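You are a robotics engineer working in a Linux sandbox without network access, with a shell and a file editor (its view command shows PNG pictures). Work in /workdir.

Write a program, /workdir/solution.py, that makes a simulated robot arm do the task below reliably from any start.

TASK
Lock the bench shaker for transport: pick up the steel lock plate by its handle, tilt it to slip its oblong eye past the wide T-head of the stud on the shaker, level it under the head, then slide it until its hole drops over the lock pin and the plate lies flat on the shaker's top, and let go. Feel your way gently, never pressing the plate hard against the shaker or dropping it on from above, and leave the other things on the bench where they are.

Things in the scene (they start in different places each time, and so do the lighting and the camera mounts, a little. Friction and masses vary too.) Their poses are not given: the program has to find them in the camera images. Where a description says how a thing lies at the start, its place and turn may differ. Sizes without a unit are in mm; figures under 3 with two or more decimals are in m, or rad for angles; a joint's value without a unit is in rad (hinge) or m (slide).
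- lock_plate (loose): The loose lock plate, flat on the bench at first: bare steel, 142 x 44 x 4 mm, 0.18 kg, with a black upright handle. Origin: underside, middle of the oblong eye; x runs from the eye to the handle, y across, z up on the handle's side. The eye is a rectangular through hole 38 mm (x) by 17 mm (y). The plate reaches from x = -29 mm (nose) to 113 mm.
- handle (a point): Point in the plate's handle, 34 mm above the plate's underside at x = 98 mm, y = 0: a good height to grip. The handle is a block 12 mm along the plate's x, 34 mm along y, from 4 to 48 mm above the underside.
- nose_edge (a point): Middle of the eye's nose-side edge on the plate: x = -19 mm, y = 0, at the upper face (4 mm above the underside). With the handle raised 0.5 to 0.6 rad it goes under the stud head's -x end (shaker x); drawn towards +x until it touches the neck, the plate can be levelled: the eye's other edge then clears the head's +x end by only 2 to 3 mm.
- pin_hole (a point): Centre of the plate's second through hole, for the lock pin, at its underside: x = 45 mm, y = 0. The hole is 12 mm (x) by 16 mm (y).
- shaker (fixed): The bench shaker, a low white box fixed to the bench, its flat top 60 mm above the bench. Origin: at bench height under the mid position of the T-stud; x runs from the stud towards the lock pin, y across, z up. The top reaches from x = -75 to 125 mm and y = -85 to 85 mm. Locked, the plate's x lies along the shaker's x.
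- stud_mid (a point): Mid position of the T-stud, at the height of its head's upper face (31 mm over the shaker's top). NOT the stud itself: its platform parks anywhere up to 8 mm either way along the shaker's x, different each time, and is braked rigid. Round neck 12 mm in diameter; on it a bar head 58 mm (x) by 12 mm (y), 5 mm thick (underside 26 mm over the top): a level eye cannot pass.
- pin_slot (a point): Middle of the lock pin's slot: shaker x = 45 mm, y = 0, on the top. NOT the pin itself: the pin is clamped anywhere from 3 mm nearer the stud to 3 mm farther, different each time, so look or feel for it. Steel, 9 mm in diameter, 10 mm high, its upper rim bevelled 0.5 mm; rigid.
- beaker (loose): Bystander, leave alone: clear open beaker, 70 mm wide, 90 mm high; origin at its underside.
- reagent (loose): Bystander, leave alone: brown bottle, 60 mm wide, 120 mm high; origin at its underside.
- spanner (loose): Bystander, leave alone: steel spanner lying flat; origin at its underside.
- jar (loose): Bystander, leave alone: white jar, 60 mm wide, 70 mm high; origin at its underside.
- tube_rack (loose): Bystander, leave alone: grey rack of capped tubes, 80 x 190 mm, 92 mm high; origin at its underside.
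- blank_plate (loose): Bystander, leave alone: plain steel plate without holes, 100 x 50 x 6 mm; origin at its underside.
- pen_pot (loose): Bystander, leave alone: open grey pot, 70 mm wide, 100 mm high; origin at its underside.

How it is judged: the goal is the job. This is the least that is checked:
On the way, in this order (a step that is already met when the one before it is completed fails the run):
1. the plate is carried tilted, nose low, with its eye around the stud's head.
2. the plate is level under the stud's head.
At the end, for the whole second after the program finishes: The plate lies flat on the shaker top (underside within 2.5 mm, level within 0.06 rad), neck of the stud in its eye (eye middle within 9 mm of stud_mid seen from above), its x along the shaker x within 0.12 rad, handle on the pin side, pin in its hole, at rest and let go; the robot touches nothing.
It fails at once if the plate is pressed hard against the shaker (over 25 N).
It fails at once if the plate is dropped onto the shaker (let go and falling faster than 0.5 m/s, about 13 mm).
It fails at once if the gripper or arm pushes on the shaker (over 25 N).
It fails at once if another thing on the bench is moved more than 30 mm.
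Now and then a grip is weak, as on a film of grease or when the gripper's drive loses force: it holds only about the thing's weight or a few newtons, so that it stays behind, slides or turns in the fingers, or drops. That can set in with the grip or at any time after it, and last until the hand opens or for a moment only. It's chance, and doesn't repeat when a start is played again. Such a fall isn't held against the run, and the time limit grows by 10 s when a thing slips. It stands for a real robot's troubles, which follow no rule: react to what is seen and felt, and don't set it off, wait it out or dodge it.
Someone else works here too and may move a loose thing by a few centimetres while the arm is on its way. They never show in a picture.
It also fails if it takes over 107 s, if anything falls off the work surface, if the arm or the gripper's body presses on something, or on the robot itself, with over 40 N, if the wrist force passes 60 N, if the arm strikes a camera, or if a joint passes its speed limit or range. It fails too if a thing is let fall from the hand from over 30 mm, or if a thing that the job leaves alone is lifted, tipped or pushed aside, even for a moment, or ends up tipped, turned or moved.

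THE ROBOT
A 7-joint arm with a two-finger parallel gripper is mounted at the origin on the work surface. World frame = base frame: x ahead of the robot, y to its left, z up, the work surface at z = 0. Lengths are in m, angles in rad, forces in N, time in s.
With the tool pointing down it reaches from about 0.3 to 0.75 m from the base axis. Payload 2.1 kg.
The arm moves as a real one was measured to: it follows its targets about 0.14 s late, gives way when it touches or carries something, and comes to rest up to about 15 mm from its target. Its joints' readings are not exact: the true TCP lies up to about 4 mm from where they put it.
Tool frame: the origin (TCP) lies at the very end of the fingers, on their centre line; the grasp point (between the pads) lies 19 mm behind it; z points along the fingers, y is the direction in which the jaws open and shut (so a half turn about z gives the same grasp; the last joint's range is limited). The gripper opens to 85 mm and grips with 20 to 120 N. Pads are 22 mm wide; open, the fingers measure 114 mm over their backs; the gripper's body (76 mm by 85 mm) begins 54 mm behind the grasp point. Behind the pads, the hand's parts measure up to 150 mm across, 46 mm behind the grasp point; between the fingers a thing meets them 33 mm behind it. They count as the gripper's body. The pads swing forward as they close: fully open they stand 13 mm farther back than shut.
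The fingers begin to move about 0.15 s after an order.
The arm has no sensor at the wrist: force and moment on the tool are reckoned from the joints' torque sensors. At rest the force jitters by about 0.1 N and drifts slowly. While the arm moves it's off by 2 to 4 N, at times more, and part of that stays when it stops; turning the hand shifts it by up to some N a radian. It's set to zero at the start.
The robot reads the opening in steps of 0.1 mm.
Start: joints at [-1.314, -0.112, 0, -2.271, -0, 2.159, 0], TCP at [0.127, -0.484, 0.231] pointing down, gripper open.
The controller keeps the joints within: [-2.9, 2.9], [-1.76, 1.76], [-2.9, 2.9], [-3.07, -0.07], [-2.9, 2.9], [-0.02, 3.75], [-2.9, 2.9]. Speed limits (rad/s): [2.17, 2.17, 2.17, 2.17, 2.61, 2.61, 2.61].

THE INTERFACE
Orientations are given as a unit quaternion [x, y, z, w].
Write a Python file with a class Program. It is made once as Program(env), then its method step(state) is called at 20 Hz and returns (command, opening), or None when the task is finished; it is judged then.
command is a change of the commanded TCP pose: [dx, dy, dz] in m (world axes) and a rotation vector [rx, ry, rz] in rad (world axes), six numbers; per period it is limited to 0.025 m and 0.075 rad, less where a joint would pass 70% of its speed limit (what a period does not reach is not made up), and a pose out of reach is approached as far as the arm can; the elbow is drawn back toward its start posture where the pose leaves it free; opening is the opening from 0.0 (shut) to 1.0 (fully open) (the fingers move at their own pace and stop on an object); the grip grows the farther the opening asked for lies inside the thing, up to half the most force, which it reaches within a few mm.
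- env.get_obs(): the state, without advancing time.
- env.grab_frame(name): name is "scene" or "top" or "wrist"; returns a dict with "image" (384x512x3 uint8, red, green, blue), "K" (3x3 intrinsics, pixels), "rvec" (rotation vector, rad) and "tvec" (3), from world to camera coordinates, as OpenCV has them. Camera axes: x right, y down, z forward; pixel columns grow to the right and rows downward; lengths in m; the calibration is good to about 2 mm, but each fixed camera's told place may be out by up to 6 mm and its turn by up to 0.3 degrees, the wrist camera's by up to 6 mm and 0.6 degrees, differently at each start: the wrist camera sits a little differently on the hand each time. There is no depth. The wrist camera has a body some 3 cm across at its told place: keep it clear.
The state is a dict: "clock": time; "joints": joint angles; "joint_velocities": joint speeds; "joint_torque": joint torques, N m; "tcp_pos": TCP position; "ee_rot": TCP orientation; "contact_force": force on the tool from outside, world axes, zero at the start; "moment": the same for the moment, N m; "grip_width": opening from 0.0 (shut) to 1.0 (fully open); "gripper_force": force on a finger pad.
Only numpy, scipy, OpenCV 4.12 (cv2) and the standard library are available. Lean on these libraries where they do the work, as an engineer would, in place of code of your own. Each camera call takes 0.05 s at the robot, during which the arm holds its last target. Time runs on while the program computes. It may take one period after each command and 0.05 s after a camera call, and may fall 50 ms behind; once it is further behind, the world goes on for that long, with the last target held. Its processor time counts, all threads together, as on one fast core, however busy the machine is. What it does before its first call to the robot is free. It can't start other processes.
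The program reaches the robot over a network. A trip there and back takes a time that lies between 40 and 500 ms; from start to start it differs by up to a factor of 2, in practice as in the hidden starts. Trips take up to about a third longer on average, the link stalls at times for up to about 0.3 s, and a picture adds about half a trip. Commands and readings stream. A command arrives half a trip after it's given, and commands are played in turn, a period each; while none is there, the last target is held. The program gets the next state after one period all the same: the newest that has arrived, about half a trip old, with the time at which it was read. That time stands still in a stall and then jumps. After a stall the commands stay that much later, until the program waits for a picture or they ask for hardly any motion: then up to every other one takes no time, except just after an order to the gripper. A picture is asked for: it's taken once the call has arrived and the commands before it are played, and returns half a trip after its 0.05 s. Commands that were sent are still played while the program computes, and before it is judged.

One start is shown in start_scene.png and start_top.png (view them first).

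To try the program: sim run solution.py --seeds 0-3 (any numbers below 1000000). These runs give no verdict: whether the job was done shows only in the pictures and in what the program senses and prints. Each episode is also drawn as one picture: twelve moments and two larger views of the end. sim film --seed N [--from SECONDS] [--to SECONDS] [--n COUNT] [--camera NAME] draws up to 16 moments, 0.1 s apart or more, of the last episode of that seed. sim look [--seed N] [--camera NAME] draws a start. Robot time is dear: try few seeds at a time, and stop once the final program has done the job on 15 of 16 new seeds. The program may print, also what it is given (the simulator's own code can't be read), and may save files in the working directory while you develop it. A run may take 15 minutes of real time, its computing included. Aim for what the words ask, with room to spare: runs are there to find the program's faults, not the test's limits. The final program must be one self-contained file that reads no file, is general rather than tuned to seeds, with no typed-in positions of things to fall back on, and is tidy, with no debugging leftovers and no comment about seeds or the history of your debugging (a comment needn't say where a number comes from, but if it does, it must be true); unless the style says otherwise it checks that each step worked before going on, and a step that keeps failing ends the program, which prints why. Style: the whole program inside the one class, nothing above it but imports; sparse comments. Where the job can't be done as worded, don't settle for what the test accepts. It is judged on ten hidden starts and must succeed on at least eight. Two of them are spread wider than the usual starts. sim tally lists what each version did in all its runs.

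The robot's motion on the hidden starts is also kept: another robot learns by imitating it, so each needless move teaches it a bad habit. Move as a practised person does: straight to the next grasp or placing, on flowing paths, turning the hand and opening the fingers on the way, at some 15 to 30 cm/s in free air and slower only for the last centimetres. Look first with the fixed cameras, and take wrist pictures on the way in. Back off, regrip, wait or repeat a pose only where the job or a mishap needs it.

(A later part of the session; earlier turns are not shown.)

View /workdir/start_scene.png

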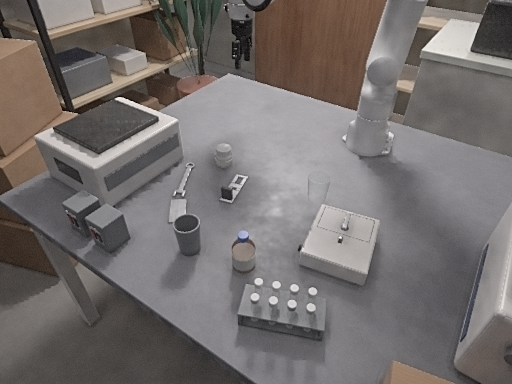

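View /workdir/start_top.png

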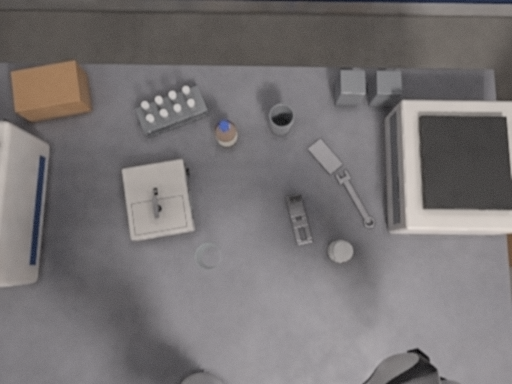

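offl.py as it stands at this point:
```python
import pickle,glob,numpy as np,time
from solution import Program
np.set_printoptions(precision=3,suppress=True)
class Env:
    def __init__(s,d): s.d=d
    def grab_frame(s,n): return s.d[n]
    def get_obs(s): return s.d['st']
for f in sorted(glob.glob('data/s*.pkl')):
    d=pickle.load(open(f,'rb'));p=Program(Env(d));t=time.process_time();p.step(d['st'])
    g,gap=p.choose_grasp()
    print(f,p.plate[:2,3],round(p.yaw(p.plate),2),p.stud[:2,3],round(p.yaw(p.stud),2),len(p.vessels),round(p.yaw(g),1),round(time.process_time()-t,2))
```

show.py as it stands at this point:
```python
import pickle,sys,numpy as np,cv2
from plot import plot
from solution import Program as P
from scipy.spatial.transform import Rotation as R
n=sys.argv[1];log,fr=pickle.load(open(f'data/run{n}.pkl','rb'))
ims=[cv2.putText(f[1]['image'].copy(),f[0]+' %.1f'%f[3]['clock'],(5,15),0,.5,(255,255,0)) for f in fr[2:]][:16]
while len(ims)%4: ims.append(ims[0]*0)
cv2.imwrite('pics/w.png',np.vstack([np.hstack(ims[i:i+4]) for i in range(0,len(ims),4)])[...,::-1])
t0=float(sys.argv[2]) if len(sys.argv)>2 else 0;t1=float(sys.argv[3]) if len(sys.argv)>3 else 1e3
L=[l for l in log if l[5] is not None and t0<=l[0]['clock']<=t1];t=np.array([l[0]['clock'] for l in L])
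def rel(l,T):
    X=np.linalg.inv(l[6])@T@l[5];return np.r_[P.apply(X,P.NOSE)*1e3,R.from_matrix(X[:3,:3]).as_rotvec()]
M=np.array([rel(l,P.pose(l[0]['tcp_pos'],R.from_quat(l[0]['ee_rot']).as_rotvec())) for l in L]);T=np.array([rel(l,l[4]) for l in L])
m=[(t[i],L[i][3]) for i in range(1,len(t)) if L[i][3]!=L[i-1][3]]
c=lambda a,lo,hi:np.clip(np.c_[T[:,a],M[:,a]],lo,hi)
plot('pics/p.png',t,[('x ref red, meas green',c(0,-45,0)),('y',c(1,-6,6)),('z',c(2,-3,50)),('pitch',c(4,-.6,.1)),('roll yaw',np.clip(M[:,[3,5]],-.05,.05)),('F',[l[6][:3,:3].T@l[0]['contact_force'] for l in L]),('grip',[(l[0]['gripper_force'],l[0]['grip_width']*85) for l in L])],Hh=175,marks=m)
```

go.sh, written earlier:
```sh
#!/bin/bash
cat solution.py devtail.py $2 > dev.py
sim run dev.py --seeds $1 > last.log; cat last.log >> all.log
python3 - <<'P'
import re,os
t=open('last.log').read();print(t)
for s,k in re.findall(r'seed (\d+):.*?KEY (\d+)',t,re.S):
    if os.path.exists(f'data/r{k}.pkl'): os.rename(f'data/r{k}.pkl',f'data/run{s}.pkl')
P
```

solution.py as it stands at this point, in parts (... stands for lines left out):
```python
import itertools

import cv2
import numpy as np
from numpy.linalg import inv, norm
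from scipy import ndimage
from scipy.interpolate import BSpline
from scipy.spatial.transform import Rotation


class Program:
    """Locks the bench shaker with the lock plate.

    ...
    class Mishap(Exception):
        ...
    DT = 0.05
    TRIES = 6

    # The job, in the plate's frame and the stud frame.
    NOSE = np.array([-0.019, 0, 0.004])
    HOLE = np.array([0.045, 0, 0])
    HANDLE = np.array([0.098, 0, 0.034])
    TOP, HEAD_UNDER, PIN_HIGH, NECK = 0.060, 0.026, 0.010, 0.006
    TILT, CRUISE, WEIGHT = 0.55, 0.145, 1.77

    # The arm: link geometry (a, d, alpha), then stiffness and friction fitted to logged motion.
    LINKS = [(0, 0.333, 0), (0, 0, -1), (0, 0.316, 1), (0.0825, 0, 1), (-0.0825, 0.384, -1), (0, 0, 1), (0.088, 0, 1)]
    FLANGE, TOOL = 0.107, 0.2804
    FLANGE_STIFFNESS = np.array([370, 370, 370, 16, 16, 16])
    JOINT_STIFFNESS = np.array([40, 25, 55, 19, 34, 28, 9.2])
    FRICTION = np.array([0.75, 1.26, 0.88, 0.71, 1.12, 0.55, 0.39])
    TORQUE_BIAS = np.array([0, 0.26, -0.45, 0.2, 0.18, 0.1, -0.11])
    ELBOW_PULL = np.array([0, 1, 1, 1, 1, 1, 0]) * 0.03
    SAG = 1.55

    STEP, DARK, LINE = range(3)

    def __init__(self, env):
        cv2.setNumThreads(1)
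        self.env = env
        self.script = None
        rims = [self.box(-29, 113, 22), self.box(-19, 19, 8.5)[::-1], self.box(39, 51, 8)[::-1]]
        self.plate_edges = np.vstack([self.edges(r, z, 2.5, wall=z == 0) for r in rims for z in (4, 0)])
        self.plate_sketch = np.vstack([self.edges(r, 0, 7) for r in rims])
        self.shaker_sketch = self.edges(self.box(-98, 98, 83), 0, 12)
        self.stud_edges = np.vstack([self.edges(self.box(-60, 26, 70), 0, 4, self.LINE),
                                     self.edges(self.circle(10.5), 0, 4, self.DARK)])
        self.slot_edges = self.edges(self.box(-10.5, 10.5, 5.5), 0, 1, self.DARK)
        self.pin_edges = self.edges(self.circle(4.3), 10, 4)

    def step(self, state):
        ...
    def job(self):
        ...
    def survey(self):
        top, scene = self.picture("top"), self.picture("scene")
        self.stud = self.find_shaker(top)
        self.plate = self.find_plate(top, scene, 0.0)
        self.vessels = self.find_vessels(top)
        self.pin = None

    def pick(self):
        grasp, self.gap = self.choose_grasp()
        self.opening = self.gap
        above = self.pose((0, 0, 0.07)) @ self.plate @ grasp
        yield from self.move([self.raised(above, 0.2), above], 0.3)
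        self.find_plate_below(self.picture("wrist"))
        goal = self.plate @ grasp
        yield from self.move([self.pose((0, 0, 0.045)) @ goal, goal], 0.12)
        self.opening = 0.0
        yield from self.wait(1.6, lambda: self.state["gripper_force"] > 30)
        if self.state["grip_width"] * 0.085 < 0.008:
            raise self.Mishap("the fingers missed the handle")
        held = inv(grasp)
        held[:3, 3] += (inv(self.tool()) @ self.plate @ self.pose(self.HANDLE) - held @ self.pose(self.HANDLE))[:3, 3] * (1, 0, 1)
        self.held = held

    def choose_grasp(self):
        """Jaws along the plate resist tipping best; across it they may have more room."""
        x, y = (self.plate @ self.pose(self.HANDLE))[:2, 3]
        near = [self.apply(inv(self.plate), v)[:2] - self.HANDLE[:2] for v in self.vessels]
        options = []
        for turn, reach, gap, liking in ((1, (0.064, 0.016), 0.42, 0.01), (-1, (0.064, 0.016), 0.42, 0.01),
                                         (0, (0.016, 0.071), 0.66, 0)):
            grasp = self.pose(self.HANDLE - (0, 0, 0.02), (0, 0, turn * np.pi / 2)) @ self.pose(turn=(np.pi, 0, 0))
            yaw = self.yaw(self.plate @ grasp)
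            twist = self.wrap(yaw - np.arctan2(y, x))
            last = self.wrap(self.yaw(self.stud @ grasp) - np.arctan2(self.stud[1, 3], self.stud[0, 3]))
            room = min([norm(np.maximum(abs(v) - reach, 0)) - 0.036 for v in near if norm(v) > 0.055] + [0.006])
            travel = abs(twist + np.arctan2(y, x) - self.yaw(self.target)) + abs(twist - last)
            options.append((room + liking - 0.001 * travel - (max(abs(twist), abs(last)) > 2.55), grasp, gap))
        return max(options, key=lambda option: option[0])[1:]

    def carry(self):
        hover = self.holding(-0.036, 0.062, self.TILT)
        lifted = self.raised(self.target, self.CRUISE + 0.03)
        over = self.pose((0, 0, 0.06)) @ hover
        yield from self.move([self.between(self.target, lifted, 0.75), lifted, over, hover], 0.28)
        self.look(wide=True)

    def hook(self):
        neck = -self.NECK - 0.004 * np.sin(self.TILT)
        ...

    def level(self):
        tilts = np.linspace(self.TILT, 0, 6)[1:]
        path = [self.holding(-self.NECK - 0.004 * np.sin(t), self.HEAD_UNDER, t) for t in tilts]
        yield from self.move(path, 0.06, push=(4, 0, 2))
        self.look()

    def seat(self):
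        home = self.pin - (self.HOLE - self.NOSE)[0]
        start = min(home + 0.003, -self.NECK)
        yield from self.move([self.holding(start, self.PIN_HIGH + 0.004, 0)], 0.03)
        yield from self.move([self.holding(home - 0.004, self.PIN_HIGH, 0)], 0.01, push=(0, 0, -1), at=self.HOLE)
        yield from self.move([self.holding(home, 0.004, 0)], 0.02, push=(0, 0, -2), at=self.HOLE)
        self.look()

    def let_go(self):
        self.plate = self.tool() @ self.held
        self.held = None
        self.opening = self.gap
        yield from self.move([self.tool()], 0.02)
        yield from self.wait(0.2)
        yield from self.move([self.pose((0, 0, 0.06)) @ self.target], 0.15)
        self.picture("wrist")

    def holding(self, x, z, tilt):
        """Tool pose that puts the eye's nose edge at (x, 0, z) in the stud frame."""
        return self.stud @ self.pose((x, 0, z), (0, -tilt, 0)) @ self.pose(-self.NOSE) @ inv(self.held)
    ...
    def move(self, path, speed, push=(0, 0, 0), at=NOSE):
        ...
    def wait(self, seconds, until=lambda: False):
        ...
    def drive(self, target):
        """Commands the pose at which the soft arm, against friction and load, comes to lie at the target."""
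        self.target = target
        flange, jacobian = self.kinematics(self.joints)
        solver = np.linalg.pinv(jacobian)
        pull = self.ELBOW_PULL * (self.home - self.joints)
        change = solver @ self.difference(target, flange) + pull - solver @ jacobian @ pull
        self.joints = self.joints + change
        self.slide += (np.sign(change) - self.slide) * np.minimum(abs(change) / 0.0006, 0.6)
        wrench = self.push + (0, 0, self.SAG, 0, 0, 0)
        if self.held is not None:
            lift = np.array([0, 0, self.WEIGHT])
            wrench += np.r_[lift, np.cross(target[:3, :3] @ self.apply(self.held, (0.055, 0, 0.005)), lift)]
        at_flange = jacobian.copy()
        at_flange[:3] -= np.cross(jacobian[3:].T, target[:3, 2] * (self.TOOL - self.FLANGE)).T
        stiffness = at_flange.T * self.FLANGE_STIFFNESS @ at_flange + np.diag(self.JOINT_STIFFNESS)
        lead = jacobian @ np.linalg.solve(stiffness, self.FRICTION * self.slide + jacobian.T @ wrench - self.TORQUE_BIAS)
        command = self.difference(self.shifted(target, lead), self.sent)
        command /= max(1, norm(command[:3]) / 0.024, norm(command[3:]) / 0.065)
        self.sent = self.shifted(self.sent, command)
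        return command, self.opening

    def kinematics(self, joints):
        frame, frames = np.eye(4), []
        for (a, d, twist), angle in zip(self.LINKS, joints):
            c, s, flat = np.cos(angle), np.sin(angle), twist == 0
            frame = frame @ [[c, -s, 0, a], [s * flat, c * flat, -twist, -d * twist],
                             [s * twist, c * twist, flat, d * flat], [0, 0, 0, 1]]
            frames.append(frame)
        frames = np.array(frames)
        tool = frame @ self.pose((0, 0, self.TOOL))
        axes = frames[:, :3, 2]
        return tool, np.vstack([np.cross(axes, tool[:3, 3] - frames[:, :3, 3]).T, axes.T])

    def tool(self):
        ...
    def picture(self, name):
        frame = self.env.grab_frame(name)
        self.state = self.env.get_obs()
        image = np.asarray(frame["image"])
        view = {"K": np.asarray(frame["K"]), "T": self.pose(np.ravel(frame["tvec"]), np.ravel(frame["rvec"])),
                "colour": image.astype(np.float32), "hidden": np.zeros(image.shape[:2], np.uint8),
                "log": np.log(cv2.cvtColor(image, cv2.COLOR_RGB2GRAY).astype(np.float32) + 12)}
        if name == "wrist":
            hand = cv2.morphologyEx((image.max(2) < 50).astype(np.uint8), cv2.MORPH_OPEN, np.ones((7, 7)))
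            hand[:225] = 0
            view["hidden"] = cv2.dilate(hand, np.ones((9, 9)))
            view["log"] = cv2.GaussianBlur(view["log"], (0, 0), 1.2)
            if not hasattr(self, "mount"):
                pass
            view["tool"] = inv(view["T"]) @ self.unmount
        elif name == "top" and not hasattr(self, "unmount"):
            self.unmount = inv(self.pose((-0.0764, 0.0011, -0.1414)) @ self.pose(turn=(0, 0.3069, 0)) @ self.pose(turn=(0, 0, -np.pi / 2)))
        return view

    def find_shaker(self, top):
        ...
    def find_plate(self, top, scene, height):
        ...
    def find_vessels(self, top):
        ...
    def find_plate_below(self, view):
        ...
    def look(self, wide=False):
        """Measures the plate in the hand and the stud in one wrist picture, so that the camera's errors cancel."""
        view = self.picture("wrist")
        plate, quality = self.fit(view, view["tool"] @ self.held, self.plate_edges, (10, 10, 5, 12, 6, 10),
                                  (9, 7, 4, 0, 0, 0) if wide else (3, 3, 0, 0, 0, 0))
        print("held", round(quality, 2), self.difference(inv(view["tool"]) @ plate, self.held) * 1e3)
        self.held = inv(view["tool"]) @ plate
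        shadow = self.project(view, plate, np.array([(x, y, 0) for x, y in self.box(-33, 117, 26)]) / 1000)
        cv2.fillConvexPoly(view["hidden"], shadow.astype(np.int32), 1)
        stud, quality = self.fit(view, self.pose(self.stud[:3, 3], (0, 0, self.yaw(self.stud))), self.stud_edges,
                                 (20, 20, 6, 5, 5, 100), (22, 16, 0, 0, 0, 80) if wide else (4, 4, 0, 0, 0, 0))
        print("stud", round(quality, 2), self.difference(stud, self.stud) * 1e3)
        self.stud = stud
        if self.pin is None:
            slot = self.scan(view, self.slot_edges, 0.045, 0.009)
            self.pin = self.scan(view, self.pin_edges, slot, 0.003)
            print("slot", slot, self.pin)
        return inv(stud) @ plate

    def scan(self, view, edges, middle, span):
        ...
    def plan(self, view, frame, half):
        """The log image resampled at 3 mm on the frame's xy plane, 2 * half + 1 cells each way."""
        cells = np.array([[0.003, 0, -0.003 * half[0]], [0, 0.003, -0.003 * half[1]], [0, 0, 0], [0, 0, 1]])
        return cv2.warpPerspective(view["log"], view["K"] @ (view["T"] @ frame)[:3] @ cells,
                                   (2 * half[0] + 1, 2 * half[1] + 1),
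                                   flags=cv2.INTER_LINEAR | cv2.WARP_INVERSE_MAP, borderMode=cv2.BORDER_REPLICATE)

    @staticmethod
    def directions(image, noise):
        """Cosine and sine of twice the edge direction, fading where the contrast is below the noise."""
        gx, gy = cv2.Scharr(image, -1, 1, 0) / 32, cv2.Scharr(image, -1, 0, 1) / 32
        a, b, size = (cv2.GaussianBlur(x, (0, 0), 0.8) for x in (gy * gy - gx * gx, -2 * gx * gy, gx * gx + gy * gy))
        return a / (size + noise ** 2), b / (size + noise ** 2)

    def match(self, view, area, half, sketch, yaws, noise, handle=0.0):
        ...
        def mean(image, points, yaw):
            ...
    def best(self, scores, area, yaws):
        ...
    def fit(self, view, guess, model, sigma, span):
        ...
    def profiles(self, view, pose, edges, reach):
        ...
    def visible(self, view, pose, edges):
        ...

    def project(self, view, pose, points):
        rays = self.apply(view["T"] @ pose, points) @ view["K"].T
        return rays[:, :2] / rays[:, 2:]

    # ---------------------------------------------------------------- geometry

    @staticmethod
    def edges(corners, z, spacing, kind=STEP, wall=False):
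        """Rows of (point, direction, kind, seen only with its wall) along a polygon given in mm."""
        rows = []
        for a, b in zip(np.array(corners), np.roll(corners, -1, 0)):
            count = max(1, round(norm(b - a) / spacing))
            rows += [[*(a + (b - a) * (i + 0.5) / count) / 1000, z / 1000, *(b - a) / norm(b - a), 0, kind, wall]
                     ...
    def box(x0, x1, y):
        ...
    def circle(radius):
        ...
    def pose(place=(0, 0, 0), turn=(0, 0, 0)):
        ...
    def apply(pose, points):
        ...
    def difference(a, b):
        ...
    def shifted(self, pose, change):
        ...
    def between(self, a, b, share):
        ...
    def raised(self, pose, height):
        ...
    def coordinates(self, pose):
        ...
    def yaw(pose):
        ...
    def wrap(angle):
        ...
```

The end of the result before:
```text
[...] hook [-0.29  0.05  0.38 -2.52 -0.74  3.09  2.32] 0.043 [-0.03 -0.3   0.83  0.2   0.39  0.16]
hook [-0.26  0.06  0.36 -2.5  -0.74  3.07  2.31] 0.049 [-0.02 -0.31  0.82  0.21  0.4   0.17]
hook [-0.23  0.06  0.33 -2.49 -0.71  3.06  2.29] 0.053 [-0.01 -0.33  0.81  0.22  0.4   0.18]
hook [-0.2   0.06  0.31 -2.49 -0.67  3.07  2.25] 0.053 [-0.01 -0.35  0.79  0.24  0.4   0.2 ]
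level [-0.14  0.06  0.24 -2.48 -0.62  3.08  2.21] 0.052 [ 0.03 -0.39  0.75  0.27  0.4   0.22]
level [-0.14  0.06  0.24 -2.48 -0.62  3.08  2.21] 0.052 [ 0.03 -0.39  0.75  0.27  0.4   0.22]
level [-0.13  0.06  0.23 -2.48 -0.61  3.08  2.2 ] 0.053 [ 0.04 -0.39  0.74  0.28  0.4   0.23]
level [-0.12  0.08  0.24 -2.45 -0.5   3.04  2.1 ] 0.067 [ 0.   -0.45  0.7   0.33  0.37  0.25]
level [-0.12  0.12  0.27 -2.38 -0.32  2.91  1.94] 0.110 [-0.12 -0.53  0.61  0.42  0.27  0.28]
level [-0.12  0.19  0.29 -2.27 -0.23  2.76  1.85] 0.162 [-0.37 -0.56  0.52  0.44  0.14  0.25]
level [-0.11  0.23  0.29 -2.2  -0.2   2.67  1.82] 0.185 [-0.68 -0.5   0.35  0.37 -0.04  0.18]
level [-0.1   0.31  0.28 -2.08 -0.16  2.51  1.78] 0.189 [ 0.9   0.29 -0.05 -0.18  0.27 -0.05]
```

```bash
cd /workdir; cat > sing2.py <<'E'
import numpy as np
from solution import Program
np.set_printoptions(precision=2,suppress=True,linewidth=170)
p=Program(None);home=np.array([-1.314,-.112,0,-2.271,0,2.159,0])
def ik(q,T,n,pull=1):
    for i in range(n):
        F,J=p.kinematics(q);S=np.linalg.pinv(J);u=p.ELBOW_PULL*(home-q)*pull
        q=q+S@p.difference(T,F)/(n-i if i<n-1 else 1)+u-S@J@u
    return q
for turn,lean in ((1,0),(1,.3),(1,-.3),(-1,0),(-1,.3),(-1,-.3),(-1,.45),(-1,-.45),(0,0),(0,-.25)):
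  out=''
  for sx,sy,sa in ((.49,.1,0),(.5,.14,.3),(.49,.18,-.45),(.52,.12,-.35),(.56,.18,-.45),(.56,.12,.45),(.53,.14,0),(.45,.14,0)):
    ax=(lean,0,0) if turn else (0,-lean,0)
    g=p.pose(p.HANDLE,ax)@p.pose((0,0,-.02),(0,0,turn*np.pi/2))@p.pose(turn=(np.pi,0,0))
    p.stud=p.pose((sx,sy,.06),(0,0,sa));p.held=np.linalg.inv(g)
    q=home.copy();q[0]=-.1;q[2]=.1;q[6]=-turn*1.57-sa
    q=ik(q,p.holding(-.036,.12,0),10);Q=[]
    for x,z,t,n in ((-.036,.06,.5,25),(-.036,.02,.5,20),(-.008,.026,.5,20)):
        q=ik(q,p.holding(x,z,t),n);Q.append(q)
    Q=np.array(Q);out+=' | %5.2f %5.2f %.3f'%(Q[abs(Q[:,6]).argmax(),6],Q[1,4],min(np.linalg.svd(p.kinematics(q)[1])[1][-1] for q in Q))
  print('%2d %5.2f'%(turn,lean),out)
E
python3 sing2.py
```

```text
 1  0.00  | -1.03 -0.74 0.056 | -1.66  0.06 0.057 | -0.14 -0.90 0.153 | -0.39 -0.89 0.123 | -0.24 -0.78 0.170 | -2.18  0.42 0.101 | -0.90 -0.66 0.087 | -0.86 -0.88 0.052
 1  0.30  | -2.59  1.24 0.082 | -2.69  1.11 0.127 | -0.31 -1.25 0.044 | -1.52  0.45 0.033 | -0.62 -0.55 0.067 | -2.71  0.89 0.168 | -2.38  1.06 0.080 | -2.59  1.35 0.061
 1 -0.30  | -0.45 -1.08 0.150 | -0.65 -1.15 0.116 | -0.08 -0.80 0.204 | -0.23 -0.88 0.201 | -0.19 -0.73 0.181 | -0.97 -1.01 0.092 | -0.45 -0.99 0.176 | -0.37 -1.05 0.152
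-1  0.00  |  2.39 -0.74 0.056 |  1.51  0.06 0.057 |  3.13 -0.90 0.153 |  2.90 -0.89 0.123 |  2.99 -0.78 0.170 |  1.04  0.42 0.101 |  2.39 -0.66 0.087 |  2.61 -0.88 0.052
-1  0.30  |  0.80  1.24 0.082 |  0.60  1.11 0.127 |  3.33 -1.25 0.044 |  1.78  0.45 0.033 |  2.70 -0.55 0.067 |  0.53  0.89 0.168 |  0.97  1.06 0.080 |  0.90  1.35 0.061
-1 -0.30  |  2.83 -1.08 0.150 |  2.67 -1.15 0.116 |  3.13 -0.80 0.204 |  2.99 -0.88 0.201 |  3.01 -0.73 0.181 |  2.35 -1.01 0.092 |  2.80 -0.99 0.176 |  2.91 -1.05 0.152
-1  0.45  |  0.54  1.37 0.124 |  0.45  1.17 0.171 |  1.10  2.13 0.023 |  0.82  1.65 0.062 |  1.72  0.59 0.041 |  0.43  0.93 0.183 |  0.64  1.31 0.119 |  0.56  1.50 0.102
-1 -0.45  |  2.91 -1.10 0.198 |  2.81 -1.23 0.160 |  3.12 -0.76 0.195 |  3.01 -0.85 0.197 |  3.01 -0.70 0.169 |  2.64 -1.27 0.130 |  2.87 -1.01 0.196 |  2.98 -1.05 0.201
 0  0.00  |  0.82 -0.74 0.056 | -0.09  0.06 0.057 |  1.56 -0.90 0.153 |  1.33 -0.89 0.123 |  1.42 -0.78 0.170 | -0.61  0.42 0.101 |  0.82 -0.66 0.087 |  1.04 -0.88 0.052
 0 -0.25  |  0.29 -0.12 0.198 | -0.03 -0.01 0.201 |  1.05 -0.34 0.209 |  0.78 -0.28 0.206 |  0.97 -0.29 0.189 | -0.29  0.07 0.193 |  0.37 -0.15 0.202 |  0.42 -0.17 0.182
```

```bash
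cd /workdir; sed -i 's/^for turn,lean in .*/for turn,lean in ((1,-.15),(1,-.3),(1,.3),(-1,.5),(-1,.6),(-1,.7),(-1,.8)):/; s/((.49,.1,0),/((.49,.1,0),(.5,.138,-.35),(.53,.186,-.38),/' sing2.py; python3 sing2.py
```

```text
 1 -0.15  | -0.64 -1.01 0.102 | -0.24 -0.90 0.180 | -0.20 -0.82 0.193 | -0.99 -0.91 0.074 | -0.10 -0.84 0.205 | -0.29 -0.89 0.179 | -0.20 -0.76 0.187 | -1.53 -0.34 0.085 | -0.61 -0.91 0.130 | -0.53 -1.02 0.102
 1 -0.30  | -0.45 -1.08 0.150 | -0.19 -0.88 0.206 | -0.17 -0.79 0.192 | -0.65 -1.15 0.116 | -0.08 -0.80 0.204 | -0.23 -0.88 0.201 | -0.19 -0.73 0.181 | -0.97 -1.01 0.092 | -0.45 -0.99 0.176 | -0.37 -1.05 0.152
 1  0.30  | -2.59  1.24 0.082 | -1.19  0.06 0.023 | -0.66 -0.62 0.047 | -2.69  1.11 0.127 | -0.31 -1.25 0.044 | -1.52  0.45 0.033 | -0.62 -0.55 0.067 | -2.71  0.89 0.168 | -2.38  1.06 0.080 | -2.59  1.35 0.061
-1  0.50  |  0.48  1.39 0.139 |  0.65  1.83 0.069 |  0.83  1.85 0.049 |  0.41  1.18 0.184 |  0.68  2.21 0.034 |  0.67  1.72 0.076 |  1.07  1.82 0.030 |  0.41  0.94 0.184 |  0.57  1.35 0.133 |  0.49  1.52 0.116
-1  0.60  |  0.39  1.41 0.167 |  0.45  1.89 0.095 |  0.49  1.96 0.075 |  0.35  1.18 0.201 |  0.35  2.23 0.062 |  0.47  1.80 0.104 |  0.55  1.97 0.063 |  0.37  0.94 0.183 |  0.46  1.40 0.161 |  0.39  1.53 0.143
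-1  0.70  |  0.32  1.41 0.195 |  0.33  1.90 0.123 |  0.34  2.00 0.105 |  0.30  1.18 0.205 |  0.23  2.21 0.092 |  0.35  1.82 0.132 |  0.35  2.03 0.094 |  0.35  0.93 0.180 |  0.38  1.42 0.187 |  0.31  1.53 0.169
-1  0.80  |  0.26  1.40 0.217 |  0.25  1.89 0.150 |  0.25  2.00 0.135 |  0.27  1.16 0.205 |  0.16  2.18 0.122 |  0.27  1.82 0.159 |  0.25  2.04 0.126 |  0.33  0.91 0.175 |  0.32  1.42 0.202 |  0.25  1.52 0.194
```

```bash
cd /workdir; python3 - <<'E'
import re
t=open('solution.py').read()
def rep(name,new):
    global t
    m=re.search(r'    def %s\(.*?(?=\n    (def |@|# ---))'%name,t,re.S);t=t[:m.start()]+new.strip('\n')+'\n'+t[m.end():] if new else t[:m.start()]+t[m.end()+1:]
t=t.replace("TILT, CRUISE, WEIGHT = 0.55,","TILT, CRUISE, WEIGHT = 0.53,")
t=t.replace('''        self.slot_edges = self.edges(self.box(-10.5, 10.5, 5.5), 0, 1, self.DARK)
        self.pin_edges = self.edges(self.circle(4.3), 10, 4)
''','''        self.hand = np.array([(x * i, y * j, -z) for x, y, z in self.HAND for i in (-1, 1) for j in (-1, 0, 1)]) / 1000
''')
t=t.replace('''    SAG = 1.55
''','''    SAG = 1.55
    CAMERA = (-0.0764, 0.0011, -0.1414), 0.3069
    # The hand's outline in mm: half thickness, half width and distance behind the fingertips.
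    HAND = [(12, 33, 0), (14, 47, 50), (16, 57, 72), (38, 43, 73), (16, 66, 95), (38, 43, 110)]
''')
t=t.replace("        self.pin = None\n","")
rep('scan','')
t=t[:t.index("        if self.pin is None")]+t[t.index("        return inv(stud) @ plate"):]
t=t[:t.index('            if not hasattr(self, "mount")')]+'''            place, pitch = self.CAMERA
            view["tool"] = inv(self.pose(place, (0, pitch, 0)) @ self.pose(turn=(0, 0, -np.pi / 2)) @ view["T"])
'''+t[t.index("        return view\n"):]
rep('pick','''
    def pick(self):
        grasp, self.gap = self.choose_grasp()
        self.opening = self.gap
        above = self.pose((0, 0, 0.07)) @ self.plate @ grasp
        yield from self.move([self.raised(above, 0.2), above], 0.3)
        self.find_plate_below(self.picture("wrist"))
        goal = self.plate @ grasp
        yield from self.move([self.pose((0, 0, 0.045)) @ goal, goal], 0.12)
        self.opening = 0.0
        yield from self.wait(1.6, lambda: self.state["gripper_force"] > 30)
        if self.state["grip_width"] * 0.085 < 0.008:
            raise self.Mishap("the fingers missed the handle")
        handle = self.pose(self.HANDLE)
        self.held = self.pose((inv(self.tool()) @ self.plate @ handle - inv(grasp) @ handle)[:3, 3] * (1, 0, 1)) @ inv(grasp)
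''')
rep('choose_grasp','''
    def choose_grasp(self):
        """Picks the grasp with room for the hand and the joints.

        Jaws along the plate keep it from tipping. The lean keeps the wrist off its singularity at the stud.
        """
        options = []
        for turn, lean, gap, liking in self.GRASPS:
            grasp = self.pose(self.HANDLE, lean) @ self.pose((0, 0, -0.019), (0, 0, turn)) @ self.pose(turn=(np.pi, 0, 0))
            hand = self.apply(self.plate @ grasp, self.hand + np.sign(self.hand) * (0, (gap - 0.4) * 0.03, 0))
            hand = hand[hand[:, 2] < 0.115, :2]
            handle = self.apply(self.plate, self.HANDLE)[:2]
            room = min([norm(hand - v[:2], axis=1).min() - 0.036 for v in self.vessels if norm(v[:2] - handle) > 0.055] + [0.008])
            joints = self.joints
            for c in np.linspace(self.coordinates(self.target), self.coordinates(self.plate @ grasp), 15):
                joints = self.solve(joints, self.placed(c))[0]
            options.append((room + liking - (abs(joints[6]) > 2.7), grasp, gap))
        print([round(o[0], 3) for o in options])
        return max(options, key=lambda option: option[0])[1:]
''')
t=t.replace('''
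    # The arm: link''','''    # Grasps: turn about the handle, lean, opening, liking.
    GRASPS = [(np.pi / 2, (-0.25, 0, 0), 0.42, 0.004), (0, (0, 0.25, 0), 0.66, 0)]

    # The arm: link''')
rep('seat','''
    def seat(self):
        def dropped():
            return self.apply(self.felt(), self.HOLE)[2] < self.PIN_HIGH - 0.004

        yield from self.move([self.holding(-self.NECK - 0.0015, self.PIN_HIGH + 0.003, 0)], 0.03, push=(0, 0, -1), at=self.HOLE)
        yield from self.move([self.holding(-0.04, self.PIN_HIGH + 0.003, 0)], 0.012, push=(0, 0, -2.5), at=self.HOLE, until=dropped)
        x = self.apply(self.felt(), self.NOSE)[0]
        yield from self.move([self.holding(x, 0.004, 0)], 0.025, push=(0, 0, -2), at=self.HOLE)
        self.look()

    def felt(self):
        """The held plate in the stud frame, by the joints."""
        return inv(self.stud) @ self.tool() @ self.held
''')
rep('move','''
    def move(self, path, speed, push=(0, 0, 0), at=NOSE, until=lambda: False):
        """Flows along a spline shaped by the poses, blending in a force (stud axes) at a point of the plate."""
        fast = speed > 0.1
        pivot = self.pose((0, 0, 0) if fast or self.held is None else self.apply(self.held, self.NOSE))
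        knots = np.array([self.coordinates(p @ pivot) for p in [self.target] + path])
        degree = min(3, len(path))
        spline = BSpline(np.r_[[0] * degree, np.linspace(0, 1, len(knots) - degree + 1), [1] * degree], knots, degree)
        u = np.linspace(0, 1, 31)
        points, joints = spline(u), [self.joints]
        for point in points[1:]:
            joints.append(self.solve(joints[-1], self.placed(point) @ inv(pivot), 0)[0])
        steps = np.diff(points, axis=0)
        clock = np.r_[0, np.cumsum(np.max([norm(steps[:, :3], axis=1) / speed + 1e-9,
                                           norm(steps[:, 3:], axis=1) / (1.0 if fast else 0.45),
                                           abs(np.diff(joints, axis=0)).max(1) / 1.1], axis=0))]
        progress = PchipInterpolator(clock / clock[-1], u)
        periods = int(clock[-1] / self.DT) + 1
        pace = np.convolve(np.ones(periods), np.hanning(np.clip(periods, 4, 10 if fast else 6) + 2)[1:-1])
        before, after = self.push, np.zeros(6)
        if self.held is not None:
            force = self.stud[:3, :3] @ push
            after = np.r_[force, np.cross(path[-1][:3, :3] @ self.apply(self.held, at), force)]
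        for i, done in enumerate(np.cumsum(pace) / pace.sum()):
            if until():
                return
            self.push = before + min(1, (i + 1) / min(len(pace), 8)) * (after - before)
            yield self.drive(self.placed(spline(progress(done))) @ inv(pivot))
        yield from self.wait(0.1)
''')
t=t.replace("import BSpline","import BSpline, PchipInterpolator")
a=t.index("        flange, jacobian = self.kinematics(self.joints)");b=t.index("        self.slide +=")
t=t[:a]+'''        joints, jacobian = self.solve(self.joints, target)
        change, self.joints = joints - self.joints, joints
'''+t[b:]
t=t.replace('''        command /= max(1, norm(command[:3]) / 0.024, norm(command[3:]) / 0.065)
''','''        command /= max(1, norm(command[:3]) / 0.024, norm(command[3:]) / 0.07, abs(np.linalg.pinv(jacobian) @ command).max() / 0.065)
''')
t=t.replace('''    def kinematics(self''','''    def solve(self, joints, target, pull=1):
        """One step of the controller's inverse kinematics; also returns the Jacobian."""
        tool, jacobian = self.kinematics(joints)
        pull = pull * self.ELBOW_PULL * (self.home - joints)
        return joints + pull + np.linalg.pinv(jacobian) @ (self.difference(target, tool) - jacobian @ pull), jacobian

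    def kinematics(self''')
t=t.replace('''    @staticmethod
    def yaw(''','''    def placed(self, coordinates):
        return self.pose(coordinates[:3], Rotation.from_euler("ZYX", coordinates[3:] + (0, 0, np.pi)).as_rotvec())

    @staticmethod
    def yaw(''')
open('solution.py','w').write(t)
E
OMP_NUM_THREADS=1 python3 offl.py | paste - - - - | cut -c1-170; ./go.sh 2-4;  python3 show.py 2 7
```

View /workdir/pics/w.png

View /workdir/pics/p.png

```text
coarse 1.2897644	[np.float64(-0.013), np.float64(-0.009)]	[np.float64(-0.013), np.float64(-0.009)]	data/s00.pkl [ 0.613 -0.125] -0.79 [0.545 0.122] -0.44 4 0.0 0.29
coarse 1.410509	[np.float64(-0.011), np.float64(-0.027)]	[np.float64(-0.011), np.float64(-0.027)]	data/s01.pkl [ 0.556 -0.176] 0.44 [0.527 0.192] 0.35 4 1.6 0.24
coarse 1.3226608	[np.float64(-0.988), np.float64(0.008)]	[np.float64(-0.988), np.float64(0.008)]	data/s02.pkl [ 0.553 -0.182] 1.48 [0.524 0.123] -0.35 3 0.0 0.23
coarse 1.5377657	[np.float64(0.012), np.float64(0.008)]	[np.float64(0.012), np.float64(0.008)]	data/s03.pkl [ 0.466 -0.263] 0.87 [0.507 0.111] 0.0 2 1.6 0.25
coarse 1.2843171	[np.float64(0.01), np.float64(0.008)]	[np.float64(0.01), np.float64(0.008)]	data/s04.pkl [ 0.688 -0.101] -1.75 [0.557 0.138] -0.35 4 1.6 0.24
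coarse 1.3875082	[np.float64(0.012), np.float64(0.008)]	[np.float64(0.012), np.float64(0.008)]	data/s05.pkl [ 0.511 -0.287] 1.57 [0.549 0.169] -0.17 4 1.6 0.23
coarse 1.4405425	[np.float64(0.005), np.float64(0.008)]	[np.float64(0.005), np.float64(0.008)]	data/s06.pkl [ 0.454 -0.359] 1.66 [0.531 0.119] -0.09 4 0.0 0.21
coarse 1.6450746	[np.float64(0.012), np.float64(-0.02)]	[np.float64(0.012), np.float64(-0.02)]	data/s07.pkl [ 0.595 -0.137] 0.87 [0.541 0.177] -0.26 5 1.6 0.23
coarse 1.6159954	[np.float64(0.012), np.float64(0.008)]	[np.float64(0.012), np.float64(0.008)]	data/s08.pkl [ 0.481 -0.305] 0.44 [0.522 0.185] 0.17 4 1.6 0.24
coarse 1.4739032	[np.float64(0.012), np.float64(0.008)]	[np.float64(0.012), np.float64(0.008)]	data/s09.pkl [ 0.529 -0.068] -1.22 [0.561 0.122] 0.17 4 1.6 0.23
coarse 1.3224218	[np.float64(0.012), np.float64(0.008)]	[np.float64(0.012), np.float64(0.008)]	data/s10.pkl [ 0.481 -0.05 ] -1.75 [0.562 0.108] -0.26 4 1.6 0.24
coarse 1.6962616	[np.float64(0.012), np.float64(0.008)]	[np.float64(0.012), np.float64(0.008)]	data/s11.pkl [ 0.565 -0.281] 2.09 [0.5   0.138] -0.35 4 1.6 0.23
coarse 1.5300943	[np.float64(0.012), np.float64(0.008)]	[np.float64(0.012), np.float64(0.008)]	data/s12.pkl [ 0.532 -0.101] -1.05 [0.517 0.183] -0.26 3 1.6 0.24
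coarse 1.6340561	[np.float64(0.012), np.float64(0.008)]	[np.float64(0.012), np.float64(0.008)]	data/s13.pkl [ 0.427 -0.194] 0.52 [0.561 0.178] -0.17 4 1.6 0.23
coarse 1.5859184	[np.float64(0.012), np.float64(0.008)]	[np.float64(0.012), np.float64(0.008)]	data/s14.pkl [ 0.544 -0.275] 0.87 [0.553 0.129] 0.26 4 1.6 0.24
coarse 1.5722454	[np.float64(0.012), np.float64(0.008)]	[np.float64(0.012), np.float64(0.008)]	data/s15.pkl [ 0.499 -0.293] 0.52 [0.545 0.174] -0.35 3 1.6 0.24
coarse 1.5750756	[np.float64(-0.002), np.float64(-0.014)]	[np.float64(-0.002), np.float64(-0.014)]	data/s16.pkl [ 0.7  -0.08] -1.66 [0.531 0.127] -0.17 3 1.6 0.25
coarse 1.3012294	[np.float64(-0.017), np.float64(-0.032)]	[np.float64(-0.017), np.float64(-0.032)]	data/s17.pkl [ 0.451 -0.269] -2.79 [0.546 0.11 ] -0.09 5 1.6 0.24
coarse 1.6735824	[np.float64(-0.002), np.float64(-0.019)]	[np.float64(-0.002), np.float64(-0.019)]	data/s18.pkl [ 0.412 -0.185] 0.7 [0.527 0.162] -0.35 4 1.6 0.24
coarse 1.4560659	[np.float64(0.012), np.float64(0.008)]	[np.float64(0.012), np.float64(0.008)]	data/s19.pkl [ 0.544 -0.239] 1.31 [0.53  0.186] -0.35 3 1.6 0.24
coarse 1.6827905	[np.float64(0.012), np.float64(0.008)]	[np.float64(0.012), np.float64(0.008)]	data/s20.pkl [ 0.46  -0.143] 0.35 [0.516 0.129] 0.0 5 1.6 0.25
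coarse 1.5223042	[np.float64(0.012), np.float64(0.008)]	[np.float64(0.012), np.float64(0.008)]	data/s21.pkl [ 0.604 -0.269] -1.83 [0.56  0.159] -0.35 4 1.6 0.24
coarse 1.543914	[np.float64(0.012), np.float64(0.008)]	[np.float64(0.012), np.float64(0.008)]	data/s22.pkl [ 0.535 -0.23 ] -0.96 [0.525 0.109] 0.09 3 1.6 0.24
coarse 1.5815723	[np.float64(0.012), np.float64(0.008)]	[np.float64(0.012), np.float64(0.008)]	data/s23.pkl [ 0.502 -0.236] 0.79 [0.548 0.15 ] -0.35 4 1.6 0.2
seed 2: ran (24.61 s, 0.55 s of it while the program computed)
  peaks (forces smoothed over 0.04 s; joint_speed as a share of its limit): {'wrist_N': 6.87, 'joint_speed': 0.43}; upsets: ['lock_plate was moved 19 mm at 4.4 s']
  printed:
    coarse 1.3226608
    [np.float64(-0.988), np.float64(0.008)]
    below 0.7935399 0.8297101 [10.4 -4.7 -4.5 -2.6  0.9 18.4]
    held 0.89 [ -0.3   0.    0.1  -5.4  -8.4 -16.9]
    stud 0.99 [ 2.5  1.1 -0.9  1.9  0.   9. ]
    11.3 carry nose [-39.4  -2.5  61.7] rot [ -13.7 -523.4   15.4] F [-0.8  1.9 -0. ] grip 60 32.9
    held 0.78 [-0.2  0.1 -0.8 -3.  -0.6 -4.8]
    stud 0.96 [ 0.1  0.1  0.2 -0.8 -0.6  4.6]
    14.1 hook nose [-6.6 -0.9 26.6] rot [  -4.4 -531.5    1.3] F [-3.1  1.3 -5.8] grip 60 32.9
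    held 0.8 [ 0.1 -0.5  0.3  0.7 -2.5  3.3]
    stud 0.88 [-0.1 -0.4 -2.6 -2.5 -1.4 -1.5]
    16.4 level nose [-5.2 -1.8 25.9] rot [-3.2 -2.9 -5.4] F [-3.3  0.5 -5.1] grip 60 32.9
    held 0.7 [-0.7  0.6  0.8 -3.3 -5.2 -4.6]
    stud 0.85 [-0.7 -0.4 -1.   1.6  2.3 -2.1]
    20.9 seat nose [-21.5  -2.2   3.6] rot [-5.5 -7.9 10.2] F [-0.6  0.5  0.7] grip 61 32.9
    Locked.
    KEY 482319
seed 3: ran (24.4 s, 0.57 s of it while the program computed)
  peaks (forces smoothed over 0.04 s; joint_speed as a share of its limit): {'wrist_N': 8.48, 'joint_speed': 0.44}; upsets: ['lock_plate was moved 25 mm at 3.4 s']
  printed:
    coarse 1.5377657
    [np.float64(0.012), np.float64(0.008)]
    below 0.66931623 0.81611854 [-15.7  25.7  -1.4  -1.6   1.1 -15. ]
    held 0.96 [-0.6 -1.2 -1.3 -0.7  2.4 -2.5]
    stud 0.98 [-5.5  8.2 -0.6  0.1 -0.2 41.2]
    11.7 carry nose [-33.2  -7.5  62.6] rot [ -10.9 -530.8  -35.2] F [-3.6 -2.7 -4.4] grip 60 11.3
    held 0.89 [ 0.   0.1 -0.  -0.5 -2.6 -0.4]
    stud 0.98 [-0.4 -0.1 -0.  -0.1  0.1 -1.2]
    14.5 hook nose [-6.5 -1.1 26. ] rot [  -0.  -533.9    1. ] F [-5.4 -1.9 -8. ] grip 60 11.3
    held 0.79 [-0.3 -0.  -0.3 -2.2  5.4  0.8]
    stud 0.98 [ 1.  -0.6  0.1  0.6 -0.3 -4.4]
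    16.9 level nose [-4.6 -1.6 26.4] rot [  8.3 -13.4   4. ] F [-7.4 -3.5 -4.7] grip 60 11.3
    held 0.72 [-0.4  0.5 -0.8 -3.9  1.3  2.7]
    stud 0.95 [-0.4 -0.2  0.  -0.1  0.3 -3.2]
    20.8 seat nose [-19.5  -0.7   5. ] rot [  5.5 -10.7   2.8] F [-2.2 -2.7 -1.5] grip 60 11.3
    Locked.
    KEY 261257
seed 4: ran (23.27 s, 0.61 s of it while the program computed)
  peaks (forces smoothed over 0.04 s; joint_speed as a share of its limit): {'wrist_N': 7.5, 'joint_speed': 0.47}
  printed:
    coarse 1.2843171
    [np.float64(0.01), np.float64(0.008)]
    below 0.70152795 0.8811681 [  8.4   2.8  -7.7   3.8   0.7 -34. ]
    held 0.76 [-1.2 -1.2 -1.1  2.5  3.8 -3.5]
    stud 0.98 [ 2.9  6.9 -6.  -0.  -0.2 18.7]
    10.1 carry nose [-41.9  -5.4  64.5] rot [  -2.6 -523.5  -23.3] F [ 5.5  7.1 -1.1] grip 61 11.3
    held 0.78 [ 0.3 -0.3  0.5  6.5 -0.2 -5.3]
    stud 0.98 [-0.  -0.2  0.  -0.   0.2 -2.5]
    13.2 hook nose [-6.4 -2.1 25.2] rot [  -0.8 -525.3    7.1] F [ 2.4  6.7 -5.3] grip 60 11.3
    held 0.72 [ 0.1 -0.2 -0.1  0.1 -0.3  6. ]
    stud 0.98 [-1.9  0.2 -0.7 -0.1 -0.  -5.8]
    15.6 level nose [-5.4 -2.  25.2] rot [-6.2 -7.3 -1.8] F [ 1.1  6.4 -2.5] grip 60 11.3
    held 0.76 [-0.9  0.6 -1.1 -4.7  9.7 -1.6]
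    stud 0.98 [-0.3  0.2  0.   0.2 -0.  -0.7]
    19.6 seat nose [-16.6  -1.7   4.1] rot [15.7 -6.7  6.1] F [7.3 6.9 0.1] grip 61 11.3
    Locked.
    KEY 265962
seed 2 drawn, picture: /workdir/pics/film_33_2.png
seed 3 drawn, picture: /workdir/pics/film_33_3.png
seed 4 drawn, picture: /workdir/pics/film_33_4.png
3 run
```

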